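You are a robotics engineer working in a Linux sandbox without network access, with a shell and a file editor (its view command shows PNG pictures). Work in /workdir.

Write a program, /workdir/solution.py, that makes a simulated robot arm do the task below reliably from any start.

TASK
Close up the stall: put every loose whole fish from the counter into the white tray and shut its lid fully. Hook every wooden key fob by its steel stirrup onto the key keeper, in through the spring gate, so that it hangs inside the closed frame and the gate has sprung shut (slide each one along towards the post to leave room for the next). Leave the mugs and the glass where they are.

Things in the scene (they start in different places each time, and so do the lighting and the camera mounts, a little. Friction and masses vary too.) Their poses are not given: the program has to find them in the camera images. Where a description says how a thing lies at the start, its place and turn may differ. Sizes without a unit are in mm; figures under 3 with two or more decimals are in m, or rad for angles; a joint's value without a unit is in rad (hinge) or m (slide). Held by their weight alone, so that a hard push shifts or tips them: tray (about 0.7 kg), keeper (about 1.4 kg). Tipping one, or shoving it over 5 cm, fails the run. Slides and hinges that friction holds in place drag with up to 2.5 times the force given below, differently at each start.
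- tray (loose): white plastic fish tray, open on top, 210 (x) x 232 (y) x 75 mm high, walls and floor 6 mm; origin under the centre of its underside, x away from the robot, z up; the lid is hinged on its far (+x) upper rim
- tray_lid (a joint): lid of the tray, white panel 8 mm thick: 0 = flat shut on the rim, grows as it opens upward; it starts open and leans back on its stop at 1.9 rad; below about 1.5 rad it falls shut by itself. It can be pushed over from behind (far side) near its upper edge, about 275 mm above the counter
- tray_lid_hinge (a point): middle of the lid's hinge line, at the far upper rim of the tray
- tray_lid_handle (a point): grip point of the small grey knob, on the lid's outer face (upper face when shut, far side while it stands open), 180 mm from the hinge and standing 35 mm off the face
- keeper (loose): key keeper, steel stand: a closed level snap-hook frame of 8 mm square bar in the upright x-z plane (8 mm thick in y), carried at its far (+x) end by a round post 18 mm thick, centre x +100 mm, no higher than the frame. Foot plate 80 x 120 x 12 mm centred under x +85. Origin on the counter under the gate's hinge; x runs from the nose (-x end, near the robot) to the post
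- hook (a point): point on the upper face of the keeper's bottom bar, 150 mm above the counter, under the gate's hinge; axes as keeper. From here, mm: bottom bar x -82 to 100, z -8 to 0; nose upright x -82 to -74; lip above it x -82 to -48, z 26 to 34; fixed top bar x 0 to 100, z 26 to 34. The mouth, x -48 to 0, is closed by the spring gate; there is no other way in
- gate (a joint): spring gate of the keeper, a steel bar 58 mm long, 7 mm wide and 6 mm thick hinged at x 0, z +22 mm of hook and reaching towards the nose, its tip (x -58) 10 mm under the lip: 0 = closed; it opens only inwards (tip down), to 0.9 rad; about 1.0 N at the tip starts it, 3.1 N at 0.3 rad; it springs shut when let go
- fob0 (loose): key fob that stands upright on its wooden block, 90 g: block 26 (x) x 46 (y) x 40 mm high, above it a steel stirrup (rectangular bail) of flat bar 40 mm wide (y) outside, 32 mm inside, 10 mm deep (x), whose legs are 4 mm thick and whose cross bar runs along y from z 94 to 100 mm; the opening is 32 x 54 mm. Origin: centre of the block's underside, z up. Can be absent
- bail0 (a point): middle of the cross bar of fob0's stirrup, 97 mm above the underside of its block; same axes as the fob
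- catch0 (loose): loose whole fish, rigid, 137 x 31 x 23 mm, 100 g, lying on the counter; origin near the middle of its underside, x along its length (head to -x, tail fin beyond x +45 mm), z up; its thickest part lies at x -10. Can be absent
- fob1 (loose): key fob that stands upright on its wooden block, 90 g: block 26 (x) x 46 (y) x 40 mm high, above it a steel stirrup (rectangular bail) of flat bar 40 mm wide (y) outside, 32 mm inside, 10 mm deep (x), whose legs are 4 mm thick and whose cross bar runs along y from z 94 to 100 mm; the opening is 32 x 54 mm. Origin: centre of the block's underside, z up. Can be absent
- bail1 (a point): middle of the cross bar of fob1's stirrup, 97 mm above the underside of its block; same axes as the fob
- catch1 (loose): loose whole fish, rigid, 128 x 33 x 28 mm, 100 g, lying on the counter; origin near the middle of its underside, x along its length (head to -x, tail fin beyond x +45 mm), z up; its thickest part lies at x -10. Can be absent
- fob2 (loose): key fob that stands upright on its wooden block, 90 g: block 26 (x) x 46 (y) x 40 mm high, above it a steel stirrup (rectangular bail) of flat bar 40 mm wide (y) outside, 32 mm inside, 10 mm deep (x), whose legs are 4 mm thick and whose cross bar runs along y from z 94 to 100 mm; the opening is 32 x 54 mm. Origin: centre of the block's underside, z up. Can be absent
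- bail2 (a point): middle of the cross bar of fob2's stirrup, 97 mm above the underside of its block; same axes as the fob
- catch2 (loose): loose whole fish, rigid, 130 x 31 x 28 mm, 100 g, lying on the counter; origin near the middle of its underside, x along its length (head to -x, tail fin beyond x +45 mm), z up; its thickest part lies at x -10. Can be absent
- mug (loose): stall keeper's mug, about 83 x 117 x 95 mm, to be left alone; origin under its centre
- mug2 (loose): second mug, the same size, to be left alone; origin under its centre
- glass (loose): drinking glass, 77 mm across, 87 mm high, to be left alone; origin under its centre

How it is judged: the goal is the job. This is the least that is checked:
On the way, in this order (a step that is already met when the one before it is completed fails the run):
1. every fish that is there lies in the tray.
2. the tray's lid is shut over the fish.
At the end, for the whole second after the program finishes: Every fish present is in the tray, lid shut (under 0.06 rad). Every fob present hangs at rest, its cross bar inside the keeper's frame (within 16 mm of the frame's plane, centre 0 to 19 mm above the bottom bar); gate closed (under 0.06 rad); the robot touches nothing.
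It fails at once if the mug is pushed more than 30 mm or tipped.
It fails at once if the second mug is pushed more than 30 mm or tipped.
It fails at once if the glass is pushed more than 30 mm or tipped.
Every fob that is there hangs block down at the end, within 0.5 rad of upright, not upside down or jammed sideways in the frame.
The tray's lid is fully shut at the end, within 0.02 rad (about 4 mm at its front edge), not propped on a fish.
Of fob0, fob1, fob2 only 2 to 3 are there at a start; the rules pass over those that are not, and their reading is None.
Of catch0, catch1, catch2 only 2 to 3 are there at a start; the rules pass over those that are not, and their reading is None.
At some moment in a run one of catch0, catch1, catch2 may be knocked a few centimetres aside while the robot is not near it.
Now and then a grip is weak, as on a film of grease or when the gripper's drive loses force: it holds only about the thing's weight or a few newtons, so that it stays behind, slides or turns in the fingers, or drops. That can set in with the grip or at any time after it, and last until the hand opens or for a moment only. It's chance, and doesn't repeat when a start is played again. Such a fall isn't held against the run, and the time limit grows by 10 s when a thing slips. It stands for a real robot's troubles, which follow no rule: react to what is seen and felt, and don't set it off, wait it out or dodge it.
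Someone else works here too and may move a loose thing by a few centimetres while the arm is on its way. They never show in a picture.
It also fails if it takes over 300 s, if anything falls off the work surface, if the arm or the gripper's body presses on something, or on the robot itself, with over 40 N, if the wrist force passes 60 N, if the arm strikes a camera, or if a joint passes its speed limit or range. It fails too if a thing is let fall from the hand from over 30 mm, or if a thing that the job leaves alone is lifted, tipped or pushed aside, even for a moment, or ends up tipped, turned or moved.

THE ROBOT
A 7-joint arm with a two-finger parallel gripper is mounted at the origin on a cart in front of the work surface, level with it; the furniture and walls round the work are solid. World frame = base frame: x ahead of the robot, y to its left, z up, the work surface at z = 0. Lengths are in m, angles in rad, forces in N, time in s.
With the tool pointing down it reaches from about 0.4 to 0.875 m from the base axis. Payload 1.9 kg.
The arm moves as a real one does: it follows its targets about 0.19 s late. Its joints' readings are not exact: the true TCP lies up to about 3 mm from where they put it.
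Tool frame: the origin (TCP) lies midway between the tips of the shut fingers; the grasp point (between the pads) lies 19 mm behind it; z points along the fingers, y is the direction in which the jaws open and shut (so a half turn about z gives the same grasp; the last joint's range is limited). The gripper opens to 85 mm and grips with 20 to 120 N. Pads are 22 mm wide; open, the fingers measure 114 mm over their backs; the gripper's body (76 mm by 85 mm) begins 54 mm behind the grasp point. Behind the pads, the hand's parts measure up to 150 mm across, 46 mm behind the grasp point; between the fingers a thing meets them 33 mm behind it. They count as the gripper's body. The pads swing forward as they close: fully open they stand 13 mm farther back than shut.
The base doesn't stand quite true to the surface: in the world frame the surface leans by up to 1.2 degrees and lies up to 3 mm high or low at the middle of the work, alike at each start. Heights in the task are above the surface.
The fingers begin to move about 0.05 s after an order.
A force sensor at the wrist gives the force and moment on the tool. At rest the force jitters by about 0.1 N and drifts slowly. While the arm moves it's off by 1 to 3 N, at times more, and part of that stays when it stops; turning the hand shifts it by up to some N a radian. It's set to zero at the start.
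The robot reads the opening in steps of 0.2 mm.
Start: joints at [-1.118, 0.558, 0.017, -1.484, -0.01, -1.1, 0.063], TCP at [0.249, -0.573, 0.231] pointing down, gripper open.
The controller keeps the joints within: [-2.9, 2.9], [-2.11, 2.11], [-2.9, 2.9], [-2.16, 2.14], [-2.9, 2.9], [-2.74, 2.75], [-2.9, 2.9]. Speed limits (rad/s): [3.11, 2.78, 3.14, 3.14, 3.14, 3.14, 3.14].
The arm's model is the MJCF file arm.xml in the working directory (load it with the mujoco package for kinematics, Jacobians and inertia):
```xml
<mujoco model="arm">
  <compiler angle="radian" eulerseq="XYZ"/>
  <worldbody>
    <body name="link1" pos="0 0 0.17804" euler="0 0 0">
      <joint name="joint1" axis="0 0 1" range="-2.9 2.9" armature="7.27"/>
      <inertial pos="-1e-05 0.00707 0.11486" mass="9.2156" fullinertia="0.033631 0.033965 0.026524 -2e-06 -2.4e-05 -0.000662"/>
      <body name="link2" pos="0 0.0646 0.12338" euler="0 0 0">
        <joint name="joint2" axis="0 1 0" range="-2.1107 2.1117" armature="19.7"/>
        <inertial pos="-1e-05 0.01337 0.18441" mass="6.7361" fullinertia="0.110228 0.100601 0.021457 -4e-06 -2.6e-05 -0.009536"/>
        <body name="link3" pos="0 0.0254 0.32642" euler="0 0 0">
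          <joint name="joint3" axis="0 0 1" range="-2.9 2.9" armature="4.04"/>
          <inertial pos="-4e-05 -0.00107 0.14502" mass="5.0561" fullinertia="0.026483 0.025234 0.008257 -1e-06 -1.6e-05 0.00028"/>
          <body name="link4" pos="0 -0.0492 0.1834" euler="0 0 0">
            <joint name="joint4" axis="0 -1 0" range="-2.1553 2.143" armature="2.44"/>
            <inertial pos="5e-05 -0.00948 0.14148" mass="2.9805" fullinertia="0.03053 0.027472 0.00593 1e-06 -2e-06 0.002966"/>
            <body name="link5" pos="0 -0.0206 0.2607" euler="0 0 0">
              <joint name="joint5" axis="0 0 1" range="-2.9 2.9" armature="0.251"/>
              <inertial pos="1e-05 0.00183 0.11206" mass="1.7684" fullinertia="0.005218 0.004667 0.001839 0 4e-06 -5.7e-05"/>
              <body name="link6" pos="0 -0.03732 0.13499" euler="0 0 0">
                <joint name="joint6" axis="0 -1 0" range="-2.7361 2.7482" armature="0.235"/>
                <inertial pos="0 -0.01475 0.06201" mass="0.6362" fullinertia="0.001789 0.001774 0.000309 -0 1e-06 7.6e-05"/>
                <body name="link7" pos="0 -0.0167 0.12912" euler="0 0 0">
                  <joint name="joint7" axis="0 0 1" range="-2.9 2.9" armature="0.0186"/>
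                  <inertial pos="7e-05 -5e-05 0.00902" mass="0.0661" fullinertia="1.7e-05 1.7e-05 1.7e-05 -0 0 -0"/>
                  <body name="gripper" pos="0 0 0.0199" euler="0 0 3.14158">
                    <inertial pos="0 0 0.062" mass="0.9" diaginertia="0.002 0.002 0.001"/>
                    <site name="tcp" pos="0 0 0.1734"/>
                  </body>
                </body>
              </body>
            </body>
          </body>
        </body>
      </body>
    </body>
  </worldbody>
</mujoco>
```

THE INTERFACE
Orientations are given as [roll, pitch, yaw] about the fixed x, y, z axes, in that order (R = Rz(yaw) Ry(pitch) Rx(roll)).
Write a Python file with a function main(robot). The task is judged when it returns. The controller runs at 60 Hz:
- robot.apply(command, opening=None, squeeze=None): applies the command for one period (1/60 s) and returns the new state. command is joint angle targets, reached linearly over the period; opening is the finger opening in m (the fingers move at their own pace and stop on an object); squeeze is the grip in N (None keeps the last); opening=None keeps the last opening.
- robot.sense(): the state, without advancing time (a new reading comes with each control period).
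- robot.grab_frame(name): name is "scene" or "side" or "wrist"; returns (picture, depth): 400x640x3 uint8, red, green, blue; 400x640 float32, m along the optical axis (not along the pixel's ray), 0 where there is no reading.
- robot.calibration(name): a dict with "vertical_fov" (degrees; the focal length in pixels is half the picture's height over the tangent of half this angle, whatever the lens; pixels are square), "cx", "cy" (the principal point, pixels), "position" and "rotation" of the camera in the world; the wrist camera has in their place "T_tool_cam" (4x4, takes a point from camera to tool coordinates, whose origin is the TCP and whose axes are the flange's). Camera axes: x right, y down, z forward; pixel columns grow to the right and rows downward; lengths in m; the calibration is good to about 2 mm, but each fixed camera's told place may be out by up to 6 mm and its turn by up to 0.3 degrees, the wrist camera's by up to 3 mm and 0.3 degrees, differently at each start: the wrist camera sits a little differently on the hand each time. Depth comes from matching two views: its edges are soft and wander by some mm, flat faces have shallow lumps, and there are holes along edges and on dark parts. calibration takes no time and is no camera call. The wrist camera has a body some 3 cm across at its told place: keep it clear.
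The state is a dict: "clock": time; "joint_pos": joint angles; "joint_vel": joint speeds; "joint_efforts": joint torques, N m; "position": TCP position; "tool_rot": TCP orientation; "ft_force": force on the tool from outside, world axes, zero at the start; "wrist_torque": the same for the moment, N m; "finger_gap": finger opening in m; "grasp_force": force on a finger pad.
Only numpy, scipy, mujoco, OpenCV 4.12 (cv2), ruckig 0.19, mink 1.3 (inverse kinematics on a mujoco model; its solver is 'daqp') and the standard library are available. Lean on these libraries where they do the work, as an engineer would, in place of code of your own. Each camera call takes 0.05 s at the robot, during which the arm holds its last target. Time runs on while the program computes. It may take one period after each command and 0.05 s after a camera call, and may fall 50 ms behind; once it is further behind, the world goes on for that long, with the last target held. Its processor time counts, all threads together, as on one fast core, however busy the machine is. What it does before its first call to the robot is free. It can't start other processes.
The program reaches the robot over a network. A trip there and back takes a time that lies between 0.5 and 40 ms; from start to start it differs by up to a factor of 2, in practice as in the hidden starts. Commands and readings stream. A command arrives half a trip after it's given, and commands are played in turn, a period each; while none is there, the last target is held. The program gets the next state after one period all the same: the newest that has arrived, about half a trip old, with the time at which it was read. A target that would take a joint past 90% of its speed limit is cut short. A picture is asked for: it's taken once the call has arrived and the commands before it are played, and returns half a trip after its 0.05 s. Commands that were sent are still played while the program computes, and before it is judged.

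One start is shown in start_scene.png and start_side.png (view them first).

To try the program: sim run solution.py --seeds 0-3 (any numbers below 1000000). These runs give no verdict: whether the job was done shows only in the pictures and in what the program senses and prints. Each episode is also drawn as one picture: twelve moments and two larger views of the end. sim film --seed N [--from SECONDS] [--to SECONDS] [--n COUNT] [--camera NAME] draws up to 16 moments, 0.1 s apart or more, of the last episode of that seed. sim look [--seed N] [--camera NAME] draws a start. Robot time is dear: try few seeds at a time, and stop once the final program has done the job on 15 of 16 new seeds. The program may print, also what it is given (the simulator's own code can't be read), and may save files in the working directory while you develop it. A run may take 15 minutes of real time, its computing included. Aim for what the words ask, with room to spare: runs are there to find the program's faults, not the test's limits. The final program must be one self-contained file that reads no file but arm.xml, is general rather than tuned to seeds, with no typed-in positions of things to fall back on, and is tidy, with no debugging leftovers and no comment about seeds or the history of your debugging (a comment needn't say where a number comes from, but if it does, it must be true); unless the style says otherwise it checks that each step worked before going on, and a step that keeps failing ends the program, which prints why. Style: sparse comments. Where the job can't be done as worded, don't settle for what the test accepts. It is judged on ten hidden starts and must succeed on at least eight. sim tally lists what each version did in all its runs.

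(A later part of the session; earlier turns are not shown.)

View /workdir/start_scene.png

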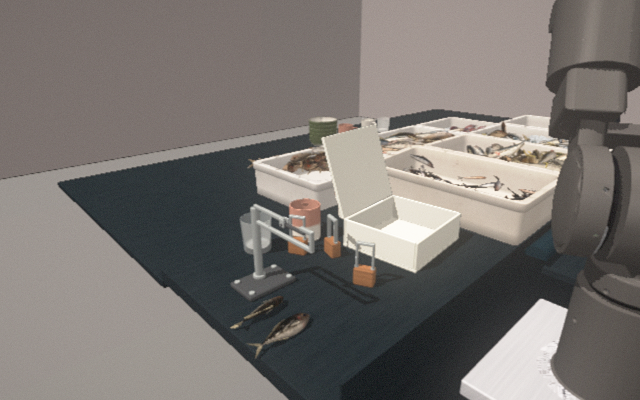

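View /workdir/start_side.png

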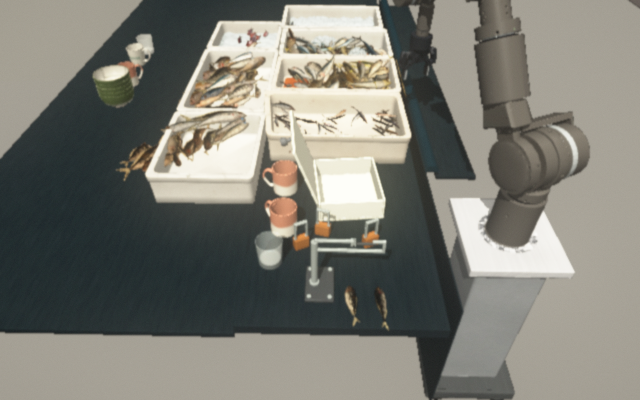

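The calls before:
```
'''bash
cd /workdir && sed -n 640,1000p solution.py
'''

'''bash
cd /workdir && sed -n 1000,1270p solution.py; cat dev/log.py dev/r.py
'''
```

```text
    def can_reach(self, goals):
        q = self.q
        for goal in goals:
            path = self.follow(q, goal, np.linspace(0.05, 1, 20))
            if path is None:
                return False
            q = path[-1]
        return True

    def move(self, goal, speed=0.6, force=25.0, settle=True, firm=False, release=None):
        """Move in a straight line; returns False if stopped by a contact.

        With release, a contact opens the fingers that wide at once.
        Raises Failed if the load is lost or, with firm, if the grip on it goes weak.
        """
        start, loaded = self.tool, self.held is not None
        length, angle = apart(start, goal)
        span = max(length, 0.25 * angle)
        if span < 0.3 * MM:
            return True
        if loaded:
            self.trail.append(start)
        limits = InputParameter(1)
        limits.target_position = [1.0]
        limits.max_velocity = [1 / max(length / speed, angle / 1.7)]
        limits.max_acceleration = [(1.4 if loaded else 2.2) / span]
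        limits.max_jerk = [(10.0 if loaded else 18.0) / span]
        profile = Trajectory(1)
        Ruckig(1).calculate(limits, profile)
        times = np.linspace(0, profile.duration, int(profile.duration / DT) + 2)[1:]
        path = self.follow(self.q, goal, [profile.at_time(t)[0][0] for t in times])
        if path is None:
            raise Failed(f"the arm can't reach {goal[:3, 3].round(2)}")
        rest = np.array(self.state["ft_force"])
        for q in self.paced(path, settle):
            self.q = q
            self.state = self.robot.apply(q)
            felt = self.state["ft_force"]
            if min(np.linalg.norm(felt - rest), np.linalg.norm(felt)) > force:
                touched = np.array(self.state["joint_pos"])
                if release is not None:
                    self.fingers(release, wait=False)
                self.halt(touched)
                return False
            if loaded and self.gap < 0.6 * self.held:
                self.fingers(self.held + 0.02, wait=False)
                self.halt(self.q)
                raise Failed("it slipped out of the fingers")
            if firm and self.weak:
                self.halt(self.q)
                raise Failed("the grip went weak")
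        return True

    def paced(self, path, settle):
        """Targets along the path within the joint speed, then at its end until the arm has caught up."""
        for q in path:
            yield from np.linspace(self.q, q, int(abs(q - self.q).max() / (self.JOINT_SPEED * DT)) + 2)[1:]
        for k in range(60 if settle else 8):
            if k > 10 and abs(self.state["joint_vel"]).max() < 0.008:
                return
            yield self.q

    def halt(self, here):
        for q in self.paced([here], True):
            self.q = q
            self.state = self.robot.apply(q)

    def go(self, goal, **options):
        if not self.move(goal, **options):
            raise Failed("the hand ran into something")

    def wait(self, seconds):
        for _ in range(round(seconds / DT)):
            self.state = self.robot.apply(self.q)

    def fingers(self, opening, squeeze=40.0, wait=True):
        self.held, self.squeeze = None, squeeze
        self.state = self.robot.apply(self.q, opening=opening, squeeze=squeeze)
        for k in range(15 if wait else 0):
            before = self.gap
            self.wait(0.12)
            if k and abs(self.gap - before) < 0.3 * MM:
                break

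    def grip(self, squeeze, narrowest, widest):
        """Close on a thing of the expected width; a grip that feels weak is taken again."""
        for _ in range(4):
            self.fingers(0.0, squeeze)
            self.wait(0.1)
            if not narrowest < self.gap < widest:
                raise Failed(f"the fingers closed to {self.gap / MM:.0f} mm")
            if not self.weak:
                self.held, self.trail = self.gap, []
                return
            print(f"{self.state['clock']:.0f} s: the grip feels weak, gripping again")
            self.fingers(self.gap + 0.012)
        raise Failed("the grip stays weak")

    def calibrate(self):
        points = tool_points(self.robot.grab_frame("wrist")[1], self.calibration)[0]
        self.calibration["T_tool_cam"] = pose(z=-camera_height_error(points)) @ self.calibration["T_tool_cam"]

    def look(self):
        picture, depth = self.robot.grab_frame("wrist")
        self.wait(DT)
        tool = inv(self.counter) @ pose(*self.state["position"], *self.state["tool_rot"])
        return View(picture, depth, self.calibration, tool, self.gap)


# ---------------------------------------------------------------- the job

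class Job:
    def __init__(self, robot):
        self.arm = Arm(robot)
        self.tray = self.keeper = None
        self.lid_open = True
        self.contents = np.empty((0, 3))
        self.stowed = self.hung = self.fish_count = self.fob_count = 0
        self.fish, self.fobs = [], []
        self.fixtures = self.bare = None  # points of all but the fish and loose fobs; points of bare counter
        self.opening = 0.085

    def run(self):
        self.arm.go(at_height(self.arm.tool, HIGH_Z + 0.03), settle=False)
        self.repeat("looking over the stall", self.count_step, tries=3)
        self.repeat("stowing the fish", self.fish_step, tries=5)
        self.repeat("shutting the lid", self.lid_step, tries=3)
        self.repeat("hooking the fobs", self.fob_step, tries=5)
        self.arm.wait(1.5)
        print(f"done: {self.stowed} fish in the tray, lid shut, {self.hung} fobs on the keeper")

    def repeat(self, name, step, tries):
        """Take steps until one reports that nothing is left to do; look afresh after a failed one."""
        failures = 0
        while True:
            if self.arm.state["clock"] > TIME_LIMIT:
                raise Failed(f"{name}: out of time")
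            try:
                if failures:
                    self.withdraw()
                    self.survey()
                if step():
                    return
                failures = 0
            except Failed as reason:
                failures += 1
                print(f"{self.arm.state['clock']:.0f} s, {name}: {reason}")
                if failures == tries:
                    self.withdraw()
                    raise Failed(f"{name} failed {tries} times in a row, last because {reason}") from None

    def withdraw(self):
        """Put back whatever is in the hand and rise clear."""
        arm = self.arm
        if arm.held is not None and arm.trail:
            origin, *trail = arm.trail
            try:
                for stop in trail[::-1]:
                    if stop[2, 3] > origin[2, 3] + 0.04:
                        arm.go(stop, speed=0.4, settle=False)
                self.set_down(pose(z=0.003) @ origin, slow=0.035, speed=0.012)
            except Failed as reason:
                print(f"putting it back: {reason}")
                if arm.held is not None:
                    raise
        arm.fingers(self.opening)
        if arm.tool[2, 3] < TRAVEL_Z:
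            self.rise()

    # ------------------------------------------------------------ looking

    def count_step(self):
        self.arm.calibrate()
        self.survey()
        self.fish_count, self.fob_count = len(self.fish) + self.stowed, len(self.fobs)
        print(f"found {self.fish_count} fish and {self.fob_count} fobs")
        return True

    def survey(self):
        arm = self.arm
        arm.fingers(0.085, wait=False)
        stops = SURVEY if arm.tool[1, 3] < 0.1 else SURVEY[::-1]
        views = []
        for stop in stops:
            self.travel(down(*stop))
            views.append(arm.look())
        if self.tray is None:
            counter = find_counter(np.vstack([thin(view.all, 30000) for view in views]))
            arm.counter = arm.counter @ counter
            for view in views:
                view.level(counter)
        if stops is not SURVEY:
            views.reverse()
        if self.lid_open:
            self.see_tray(views[0])
        for view in views[1:]:
            with contextlib.suppress(Failed):
                self.keeper = find_keeper(self.off_tray(view.points))
                break
        if self.keeper is None:
            raise Failed("the keeper is not in sight")
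        self.fobs = gather(views, self.fobs_in, FOB)
        self.fish = gather(views, self.fish_in, FISH) if self.lid_open else []
        fixtures = sparse(np.vstack([view.obstacles[view.aside(view.obstacles) < 0.22] for view in views]))
        self.fixtures = without(without(fixtures, FOB, self.fobs), FISH, self.fish)
        self.bare = sparse(np.vstack([view.all[abs(view.all[:, 2]) < 5 * MM] for view in views]), 0.01)

    def see_tray(self, view):
        self.tray = find_tray(view.points)
        self.contents, amount = tray_contents(self.tray, view.all)
        self.stowed = round(amount)

    def off_tray(self, points):
        p = local(self.tray, points)
        lid = self.lid_open & (p[:, 2] > RIM_Z) & (abs(p[:, 1]) < 0.122) & between(p[:, 0], 0, 0.23)
        return points[~(over_tray(self.tray, points, 4 * MM) & (p[:, 2] < 0.087)) & ~lid]

    def fobs_in(self, view):
        hanging = distance(HANGING, local(self.keeper, view.wood)) < 0
        return find_fobs(self.off_tray(view.points), view.wood[~hanging])

    def fish_in(self, view):
        points = without(self.off_tray(view.points), KEEPER, [self.keeper])
        fish = find_fish(without(points, FOB, self.fobs))
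        return [at_height(T, T[2, 3] + view.counter_level(T)) for T in fish if view.shows_whole(T)]

    def obstacles(self, view):
        return np.vstack([self.fixtures, sparse(view.obstacles)])

    # ------------------------------------------------------------ moving

    def travel(self, goal):
        """Go to a pose over the work, round or over the open lid."""
        arm = self.arm
        start = arm.tool
        route = [goal]
        if self.tray is not None and self.lid_open and not self.clears_lid(start, goal):
            front = self.tray @ pose(-0.01, np.sign(local(self.tray, (start + goal)[:3, 3] / 2)[1]) * 0.17)
            via = down(front[0, 3], front[1, 3], goal[2, 3], yaw_of(goal))
            if self.clears_lid(start, via) and self.clears_lid(via, goal):
                route = [via, goal]
            else:
                top = max(HIGH_Z + 0.07 * (arm.held is not None), start[2, 3], goal[2, 3])
                route = [at_height(start, top), at_height(goal, top), goal]
        for stop in route:
            arm.go(stop, settle=stop is goal)

    def clears_lid(self, start, goal):
        p = local(self.tray, np.linspace(start[:3, 3], goal[:3, 3], 30))
        beside = distance(OPEN_LID, p * [1, 1, 0]) > 0.09
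        return (beside | (p[:, 2] > HIGH_Z - 0.02)).all()

    def rise(self, z=TRAVEL_Z, **options):
        arm = self.arm
        if arm.tool[2, 2] > -0.99:
            arm.go(backed_off(arm.tool), speed=0.12, settle=False, **options)
        arm.go(at_height(arm.tool, z), speed=0.4, **{"settle": False, **options})

    def set_down(self, goal, slow=0.012, speed=0.02):
        """Take the load down to a pose, the last part slowly; let go there or on touching."""
        arm = self.arm
        way = (arm.tool - goal)[:3, 3]
        if np.linalg.norm(way) > slow:
            arm.go(pose(*way * slow / np.linalg.norm(way)) @ goal, speed=0.25, force=15.0)
        arm.move(goal, speed=speed, force=5.0, release=self.opening)
        arm.fingers(self.opening)

    def choose(self, options, obstacles):
        """Of (pose, opening, penalty) options, the reachable pose and opening with the most room."""
        centre = options[0][0][:3, 3]
        obstacles = obstacles[np.linalg.norm(obstacles[:, :2] - centre[:2], axis=1) < 0.2]
        ranked = []
        for T, opening, penalty in sorted(options, key=lambda option: option[2]):
            if any(score >= AMPLE - penalty for score, _, _ in ranked):
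                break
            room = min(clearance(T, opening, obstacles), AMPLE)
            if room > 2 * MM and self.arm.can_reach([at_height(backed_off(T), TRAVEL_Z), T]):
                ranked.append((room - penalty, T, opening))
        if not ranked:
            raise NoRoom("there is no room for the hand")
        return max(ranked, key=lambda option: option[0])[1:]

    def close_in(self, thing, shape, find, grasps, above):
        """Bring the open fingers round a thing, finding it again on the way down."""
        arm = self.arm
        grasp, self.opening = self.choose(grasps(thing), self.fixtures)
        arm.fingers(0.085, wait=False)
        self.travel(down(*grasp[:2, 3], TRAVEL_Z, yaw_of(grasp)))
        for _ in range(3):
            view = arm.look()
            thing = nearest(find(view), thing)
            grasp, self.opening = self.choose(grasps(thing), without(self.obstacles(view), shape, [thing]))
            ready = grasp @ pose(z=-above)
            arm.fingers(self.opening, wait=False)
            sideways, turn = apart(arm.tool, at_height(ready, TRAVEL_Z))
            if sideways > 0.006 or turn > 0.08:
                self.travel(at_height(ready, TRAVEL_Z))
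            arm.go(ready, speed=0.35, force=15.0)
            seen = nearest(find(arm.look()), thing)
            shift = seen[:3, 3] - thing[:3, 3]
            if np.linalg.norm(shift) < 0.008 and abs(np.sin(yaw_of(seen) - yaw_of(thing))) < 0.2:
                arm.go(pose(*shift) @ grasp, speed=0.1, force=10.0)
                return inv(grasp) @ thing
            arm.go(at_height(ready, TRAVEL_Z))
        raise Failed("it does not stay where it was seen")

    def set_out(self, thing, shape, find, ways):
        """Move a thing that has fallen over or is hemmed in to a place where it is easier to take."""
        arm = self.arm
        self.travel(down(*thing[:2, 3], CLEAR_Z))
        view = arm.look()
        thing = nearest(find(view), thing)
        grasp, place, width = self.plan_set_out(thing, shape, ways, sparse(self.obstacles(view), 5 * MM))
        self.opening = width + JAW_SLACK
        arm.fingers(self.opening, wait=False)
        self.travel(at_height(backed_off(grasp), CLEAR_Z))
        arm.go(backed_off(grasp), speed=0.25, force=12.0)
        arm.go(grasp, speed=0.06, force=10.0)
        arm.grip(50, 0.7 * width - 0.002, width + 0.008)
        self.rise(CLEAR_Z, firm=True)
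        self.travel(at_height(place, CLEAR_Z))
        self.set_down(place, slow=0.025, speed=0.015)
        self.rise(CLEAR_Z)
        self.survey()

    def plan_set_out(self, thing, shape, ways, obstacles):
        """(grasp, place, width) of the first way of moving the thing for which there is room and reach."""
        def feasible(route, T, opening, points, room):
            return clearance(T, opening, points) > room and self.arm.can_reach(route + [at_height(T, CLEAR_Z), T])

        others = without(obstacles, shape, [thing])
        spots = self.free_spots(others, thing[:2, 3])
        for grasp, width, landing, next_grasp in ways(thing):
            opening = width + JAW_SLACK
            route = [at_height(backed_off(grasp), CLEAR_Z)]
            if not feasible(route, grasp, opening, obstacles, 4 * MM):
                continue
            for spot, turn in itertools.product(spots, np.radians([0, 45, -45, 90, -90, 135, -135, 180])):
                site = pose(*spot, yaw=yaw_of(grasp) - yaw_of(landing) + turn)
                place = site @ landing
                if (distance(shape, local(place @ inv(grasp) @ thing, others)).min() > AMPLE
                        and feasible(route, place, opening, others, AMPLE)
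                        and any(feasible([], site @ next_grasp @ pose(yaw=flip), 0.07, others, AMPLE)
                                for flip in (0, np.pi))):
                    return grasp, place, width
        raise NoRoom("there is no room to get at it")

    def free_spots(self, obstacles, near):
        """A few places with bare counter all round them, the roomiest and nearest first."""
        index, bare = cells(self.bare[in_work_area(self.bare)], 0.01)
        bare[index] = 1
        bare = ndimage.binary_closing(bare, iterations=3)
        bare[cells(obstacles[in_work_area(obstacles)], 0.01)[0]] = False
        room = ndimage.distance_transform_edt(bare) * 0.01
        spots = WORK_LO + (np.argwhere(room >= 0.045) + 0.5) * 0.01
        cost = 0.1 * np.linalg.norm(spots - near, axis=1) - room[room >= 0.045]
        chosen = []
        for spot in spots[np.argsort(cost)]:
            if np.linalg.norm(spot) > 0.42 and all(np.linalg.norm(spot - other) > 0.06 for other in chosen):
                chosen.append(spot)
        return chosen[:5]
```

```text
        return chosen[:5]

    # ------------------------------------------------------------ fish

    def fish_step(self):
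        if not self.fish:
            self.survey()
        if self.fish:
            fish = self.fish.pop(int(np.argmax([T[1, 3] for T in self.fish])))
            try:
                self.stow(fish)
            except NoRoom:
                self.make_room(fish)
            return False
        if self.stowed < self.fish_count:
            raise Failed(f"only {self.stowed} of {self.fish_count} fish are in the tray, and no other is in sight")
        return True

    def make_room(self, fish):
        """Move a fish that is hemmed in, or else one of the fobs next to it."""
        neighbours = sorted((T for T in self.fobs if apart(T, fish)[0] < 0.13), key=lambda T: apart(T, fish)[0])
        tasks = [(fish, FISH, self.fish_in, ways_to_move_fish)]
        for task in tasks + [(fob, FOB, self.fobs_in, ways_to_move_fob) for fob in neighbours]:
            with contextlib.suppress(NoRoom):
                return self.set_out(*task)
        raise Failed("there is no room to get at a fish")

    def stow(self, fish):
        arm = self.arm
        in_hand = self.close_in(fish, FISH, self.fish_in, fish_grasps, above=0.065)
        arm.grip(40, 0.020, 0.045)
        self.rise(firm=True)
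        self.travel(self.tray @ down(-0.01, 0.13, TRAVEL_Z))
        view = arm.look()
        self.see_tray(view)
        before = self.stowed
        y, floor = self.free_lane()
        x = -0.005 - in_hand[0, 3]
        droop = max(0.06 * abs(in_hand[2, 0]) + 0.003, fish_overhang(view))
        self.hover_in_tray(x, y, RIM_Z + 0.035 + droop)
        self.opening = arm.gap + 0.014
        self.set_down(self.tray @ down(x, y, floor + droop + 0.006))
        self.rise(settle=True)
        self.see_tray(arm.look())
        if self.stowed <= before:
            raise Failed("the fish is not to be seen in the tray")

    def hover_in_tray(self, x, y, z):
        """Come down to just over the rim, and start again if the tray has been moved meanwhile."""
        arm = self.arm
        for _ in range(3):
            arm.go(self.tray @ down(x, y, z + 0.05), settle=False)
            arm.go(self.tray @ down(x, y, z))
            with contextlib.suppress(Failed):
                if apart(find_tray(arm.look().points), self.tray)[0] < 0.008:
                    return
            self.rise(settle=True)
            self.tray = find_tray(arm.look().points)
        raise Failed("the tray does not stay where it was seen")

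    def free_lane(self):
        """(y, height) in the tray of the emptiest lengthwise lane, the outer ones first."""
        def within(y, reach):
            return self.contents[(abs(self.contents[:, 1] - y) < reach) & (abs(self.contents[:, 0]) < 0.07), 2]

        y = min((-0.046, 0.046, 0.0, -0.03, 0.03, -0.015, 0.015),
                key=lambda y: len(within(y, 0.018)) // 20 + len(within(y, 0.032)) // 100)
        under = within(y, 0.02)
        return y, np.percentile(under, 95) if len(under) > 40 else WALL

    # ------------------------------------------------------------ lid

    def lid_step(self):
        arm = self.arm
        angle = self.see_lid()
        if angle > 1.2:
            self.push_lid(angle)
            angle = self.see_lid()
        if LID_SHUT < angle <= 1.2:
            self.press_lid(angle)
            angle = self.see_lid()
        if angle > LID_SHUT:
            raise Failed(f"the lid is still {angle:.2f} rad open")
        self.survey()
        self.fob_count = max(self.fob_count, len(self.fobs))
        return True

    def see_lid(self):
        self.travel(self.tray @ down(0.03, 0, HIGH_Z))
        view = self.arm.look()
        angle = lid_angle(self.tray, view.points)
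        self.lid_open = angle > 0.2
        if angle > 1.2:
            self.tray = find_tray(view.points)
        return angle

    def push_lid(self, angle):
        """Push the lid over from behind with the shut fingers, beside the knob."""
        arm = self.arm
        hinge = self.tray @ pose(TRAY_HALF[0], 0, RIM_Z)
        side = 0.055 * np.sign(local(hinge, np.zeros(3))[1])
        behind, z = 0.04 - LID_LENGTH * np.cos(angle), LID_LENGTH * np.sin(angle) - 0.022
        arm.fingers(0.0, wait=False)
        arm.go(hinge @ down(behind, side, HIGH_Z - RIM_Z))
        arm.go(hinge @ down(behind, side, z), speed=0.08, force=10.0)
        arm.go(hinge @ down(-0.065, side, z), speed=0.07, force=12.0)
        arm.fingers(0.085, wait=False)
        arm.go(at_height(arm.tool, HIGH_Z))

    def press_lid(self, angle):
        arm = self.arm
        hinge = self.tray @ pose(TRAY_HALF[0], 0, RIM_Z)
        x = -0.16 * np.cos(angle)
        arm.fingers(0.0, wait=False)
        arm.go(hinge @ down(x, 0.07, HIGH_Z - RIM_Z))
        arm.go(hinge @ down(x, 0.07, 0.16 * np.sin(angle) + 0.04), speed=0.2, force=10.0)
        arm.move(hinge @ down(x, 0.07, LID_THICK), speed=0.02, force=10.0)
        arm.go(at_height(arm.tool, HIGH_Z))
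        arm.fingers(0.085)

    # ------------------------------------------------------------ fobs

    def fob_step(self):
        bars, gate = self.see_keeper()
        slot = LAST_SLOT
        for x, height in bars:
            if height > INSIDE or x < slot - 0.015:
                self.take_on_keeper(x, height, slot)
                return False
            slot = x - SLOT_PITCH
        if gate > GATE_SHUT:
            raise Failed("the gate has not sprung shut")
        self.hung = len(bars)
        if not self.fobs and self.hung < FOBS_AT_MOST:
            self.survey()
        if not self.fobs:
            if self.hung < self.fob_count:
                raise Failed(f"only {self.hung} of {self.fob_count} fobs hang, and no other is in sight")
            return True
        if self.blocked(slot):
            raise Failed("something that must be left alone stands under the keeper, where the fobs have to pass")
        order = [(not standing(T), abs(local(self.keeper, T[:3, 3])[1])) for T in self.fobs]
        fob = self.fobs.pop(order.index(min(order)))
        if standing(fob) and not any(map(self.in_the_way, self.fobs)):
            with contextlib.suppress(NoRoom):
                self.hook(fob, slot)
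                return False
        self.set_out(fob, FOB, self.fobs_in, ways_to_move_fob)
        return False

    def blocked(self, slot):
        """Whether any fixture reaches into the space that a fob's block sweeps on its way to the slot."""
        swept = np.array([[[BEFORE_NOSE - 0.015, -0.025, 0.09], [LIP_END, 0.025, 0.125]],
                          [[PAST_GATE - 0.015, -0.025, 0.058], [slot + 0.008, 0.025, 0.125]]])
        return (distance(swept, local(self.keeper, self.fixtures)) < 0).sum() >= 25

    def in_the_way(self, fob):
        """Whether a fob stands where one being hooked would strike it."""
        x, y, _ = local(self.keeper, fob[:3, 3])
        return standing(fob) and abs(y) < 0.05 and BEFORE_NOSE - 0.045 < x < 0.1

    def see_keeper(self):
        self.arm.fingers(0.085, wait=False)
        self.travel(self.keeper @ down(-0.02, 0, 0.26))
        view = self.arm.look()
        self.keeper = find_keeper(view.points)
        return find_hung_fobs(self.keeper, view.points), gate_angle(self.keeper, view.points)

    def bar_at(self, x, height, in_hand):
        """Tool pose that puts the held cross bar at x, with its underside so high above the bottom bar."""
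        return self.keeper @ pose(x, 0, HOOK_Z + height - BAR_UNDERSIDE) @ inv(in_hand)

    def check_hold(self, view, in_hand, tolerance):
        seen = find_held_fob(view, in_hand)
        if seen is None:
            raise Failed("the fob is not where it was gripped")
        shift, turn = apart(seen @ pose(z=0.097), in_hand @ pose(z=0.097))
        if shift > tolerance or turn > 25 * tolerance:
            raise Failed(f"the fob has moved in the fingers by {shift / MM:.0f} mm and {turn:.2f} rad")
        return seen

    def hook(self, fob, slot):
        arm = self.arm
        in_hand = self.close_in(fob, FOB, self.fobs_in, fob_grasps, above=0.045)
        if in_hand[0, 0] < 0:
            in_hand = in_hand @ pose(yaw=np.pi)
        arm.grip(45, 0.036, 0.044)
        arm.go(pose(z=0.01) @ arm.tool, speed=0.06, firm=True)
        in_hand = self.check_hold(arm.look(), in_hand, 0.008)
        self.rise(CARRY_Z, firm=True)
        x, y, _ = local(self.keeper, (arm.tool @ in_hand)[:3, 3])
        side = np.copysign(0.075, y)
        if abs(y) < 0.055 and x > -0.1:
            arm.go(pose(*self.keeper[:3, 1] * (side - y)) @ arm.tool, settle=False)
        arm.go(at_height(self.keeper @ pose(-0.105, side) @ inv(in_hand), CARRY_Z))
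        self.keeper = find_keeper(arm.look().points)
        arm.go(at_height(self.bar_at(BEFORE_NOSE, OVER_LIP, in_hand), CARRY_Z), settle=False)
        arm.go(self.bar_at(BEFORE_NOSE, OVER_LIP, in_hand), speed=0.2, force=10.0)
        view = arm.look()
        self.keeper = find_keeper(view.points)
        in_hand = self.check_hold(view, in_hand, 0.006)
        arm.go(self.bar_at(BEFORE_NOSE + 0.008, OVER_LIP, in_hand), settle=False)
        self.work_in(in_hand, slot, [(MOUTH, OVER_LIP), (MOUTH, UNDER_LIP), (PAST_GATE, PASSING)])

    def take_on_keeper(self, x, height, slot):
        """Grip a fob that is threaded on the keeper but not yet in its place, and carry on from there."""
        arm = self.arm
        in_hand = inv(fob_grasp(0))
        self.opening = 0.072
        arm.fingers(self.opening, wait=False)
        grasp = self.bar_at(x, height, in_hand)
        arm.go(at_height(grasp, TRAVEL_Z))
        arm.go(grasp, speed=0.08, force=10.0)
        arm.grip(30, 0.036, 0.044)
        in_hand = self.check_hold(arm.look(), in_hand, 0.012)
        if height < INSIDE:
            stages = [(x, PASSING)]
        elif height < UNDER_LIP + 0.007 and x < LIP_END + 0.004:
            stages = [(x, UNDER_LIP), (PAST_GATE, PASSING)]
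        else:
            stages = [(x, OVER_LIP), (MOUTH, OVER_LIP), (MOUTH, UNDER_LIP), (PAST_GATE, PASSING)]
        self.work_in(in_hand, slot, stages)

    def work_in(self, in_hand, slot, stages):
        """Lead the cross bar through the stages, see the gate shut over it, slide it along and let go."""
        arm = self.arm
        try:
            for x, height in stages:
                pressing = height < OVER_LIP
                arm.go(self.bar_at(x, height, in_hand), speed=0.05 if pressing else 0.08, force=12.0, firm=pressing)
                view = arm.look()
                self.check_hold(view, in_hand, 0.003)
            if x < LIP_END:
                self.let_gate_pass(view, in_hand)
            arm.go(self.bar_at(slot, PASSING, in_hand), speed=0.08, force=10.0)
            self.set_down(self.bar_at(slot, 0.002, in_hand), speed=0.012)
        except Failed:
            self.let_go_on_keeper(in_hand)
            raise
        self.rise()

    def let_gate_pass(self, view, in_hand):
        """Edge towards the nose until the gate has sprung past the cross bar."""
        x = PAST_GATE
        while gate_angle(self.keeper, view.points) > GATE_SHUT:
            x -= 1.5 * MM
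            if x < PAST_GATE - 4 * MM:
                raise Failed("the gate does not spring past the cross bar")
            self.arm.go(self.bar_at(x, PASSING, in_hand), speed=0.02, force=12.0)
            view = self.arm.look()

    def let_go_on_keeper(self, in_hand):
        """Release a threaded fob where it is borne by the frame, with the gate's spring unloaded."""
        arm = self.arm
        seen = find_held_fob(arm.look(), in_hand) if arm.held is not None else None
        if seen is not None:
            x, _, z = local(self.keeper, (arm.tool @ seen @ pose(z=BAR_UNDERSIDE))[:3, 3])
            if x < -0.078:
                return
            if LIP_END + 0.004 < x < 0 and z > HOOK_Z + INSIDE:
                arm.move(pose(z=GATE_TOP + MM - z) @ arm.tool, speed=0.05, force=10.0)
        arm.fingers(self.opening)


def main(robot):
    try:
        Job(robot).run()
    except Failed as reason:
        print(f"stopped: {reason}")

import pickle as _pk, time as _tm
np.set_printoptions(precision=4,suppress=True,linewidth=200)
_L=[];_F=[];_A={}
def _t(): return f"[{_A['a'].state['clock']:.1f}]"
def _f(T): return None if T is None else np.r_[T[:3,3],yaw_of(T)]
_VI=View.__init__
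def _vi(s,p,d,c,tool,gap):
    _L.append((_A['a'].state['clock'],p,d,c,tool,gap));_VI(s,p,d,c,tool,gap)
View.__init__=_vi
_AI=Arm.__init__
def _ai(s,r): _AI(s,r);_A['a']=s
Arm.__init__=_ai
def _wrap(n,fmt):
    g=globals()[n]
    def w(*a,**k):
        r=g(*a,**k)
        if VERBOSE: print(_t(),f'#{len(_L)-1}',n,fmt(r))
        return r
    globals()[n]=w
VERBOSE=False
_wrap('find_keeper',_f);_wrap('gate_angle',lambda r:round(r,3));_wrap('lid_angle',lambda r:round(r,4))
_wrap('find_hung_fobs',lambda r:np.array(r).tolist() and np.array(r).ravel())
_wrap('tray_contents',lambda r:round(r[1],2));_wrap('fish_overhang',lambda r:round(r,4))
_wrap('find_held_fob',lambda T:None if T is None else np.r_[(T@pose(z=.097))[:3,3],T[0,2]])
_SV=Job.survey
def _sv(s):
    _SV(s);print(_t(),f'#{len(_L)-1} survey fish',*[_f(T).round(3) for T in s.fish],'fobs',*[np.r_[_f(T),T[2,2]].round(3) for T in s.fobs],'stowed',s.stowed)
Job.survey=_sv
_SK=Job.see_keeper
def _sk(s):
    r=_SK(s);print(_t(),f'#{len(_L)-1} keeper',_f(s.keeper),np.array(r[0]).ravel(),round(r[1],3));return r
Job.see_keeper=_sk
_SL=Job.see_lid
def _sl(s):
    r=_SL(s);print(_t(),f'#{len(_L)-1} lid',round(r,4),_f(s.tray));return r
Job.see_lid=_sl
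_CH=Job.choose
def _ch(s,o,ob):
    r=_CH(s,o,ob)
    if ob is not s.fixtures and (VERBOSE or r[0][2,2]>-.999 or r[1]<.06 or clearance(r[0],r[1],ob)<.012): print(_t(),'choose',_f(r[0]),'tilt',round(np.arccos(-r[0][2,2]-1e-12),2),r[1],'room',round(clearance(r[0],r[1],ob),4))
    return r
Job.choose=_ch
_main=main
class _R:
    def __init__(s,r): s.r=r
    def __getattr__(s,n): return getattr(s.r,n)
    def apply(s,*a,**k):
        st=s.r.apply(*a,**k);_F.append(np.r_[st['clock'],st['position'],st['ft_force'],st['finger_gap'],st['grasp_force'],st['joint_pos']]);return st
def main(robot):
    try: _main(_R(robot))
    finally:
        n=f"data/run_{robot.calibration('scene')['position'][0]:.5f}.pkl"[:-4].replace('-','').replace('0.','')+'.pkl'
        print(_t(),n)
        for i,r in enumerate(_L): _pk.dump((r[0],r[1],(np.minimum(r[2],6)*1e4).astype(np.uint16))+r[3:],open(n[:-4]+f'_{i}.pkl','wb'))
        F=np.array(_F);_pk.dump(F,open(n,'wb'))
        w=(F[:,8]>.3)&(F[:,8]<12)&(F[:,7]>.005);l,k=ndimage.label(w)
        for j in range(1,k+1):
            i=np.flatnonzero(l==j)
            if len(i)>5: print('weak',F[i[0],0].round(2),F[i[-1],0].round(2),'pos',F[i[0],1:4],'N',np.median(F[i,8]).round(1),'gap',F[i[0],7].round(4),F[i[-1],7].round(4))
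import sys,pickle,glob;sys.path.insert(0,'.');sys.path.insert(0,'dev')
from solution import *
import u
np.set_printoptions(precision=4,suppress=True,linewidth=200)
def raw(n,i): return pickle.load(open(f'data/run_{n}_{i}.pkl','rb'))
def V(n,i):
    t,p,d,c,tool,gap=raw(n,i);return View(p,(d/1e4).astype(np.float32),c,tool,gap)
def f(T): return np.r_[T[:3,3],yaw_of(T)]
def show(n,ids,out='pics/a.png'):
    im=[raw(n,i)[1][...,::-1].copy() for i in ids]
    for a,i in zip(im,ids): cv2.putText(a,f'#{i} {raw(n,i)[0]:.1f}',(5,20),0,.6,(0,255,255))
    if len(im)%2: im.append(im[0]*0)
    cv2.imwrite(out,np.vstack([np.hstack(im[k:k+2]) for k in range(0,len(im),2)]))
def plot(n,t0,t1,out='pics/b.png'):
    F=pickle.load(open(f'data/run_{n}.pkl','rb'));F=F[(F[:,0]>t0)&(F[:,0]<t1)]
    W=1400;im=np.full((800,W,3),255,np.uint8);x=(F[:,0]-t0)/(t1-t0)*W
    def ln(y,c): cv2.polylines(im,[np.c_[x,y].astype(np.int32)],False,c)
    for k in range(-20,21,5): cv2.line(im,(0,200-k*9),(W,200-k*9),(220,220,220));cv2.putText(im,str(k),(0,200-k*9),0,.4,0)
    for t in np.linspace(t0,t1,11): cv2.putText(im,f'{t:.1f}',(int((t-t0)/(t1-t0)*W),795),0,.4,0)
    for k,c in enumerate(((0,0,255),(0,160,0),(255,0,0))): ln(200-F[:,4+k]*9,c)
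    ln(780-F[:,3]*1000,(255,0,0));ln(780-F[:,7]*3000,(0,0,0));ln(780-F[:,8]*3,(0,140,255))
    cv2.imwrite(out,im)
```

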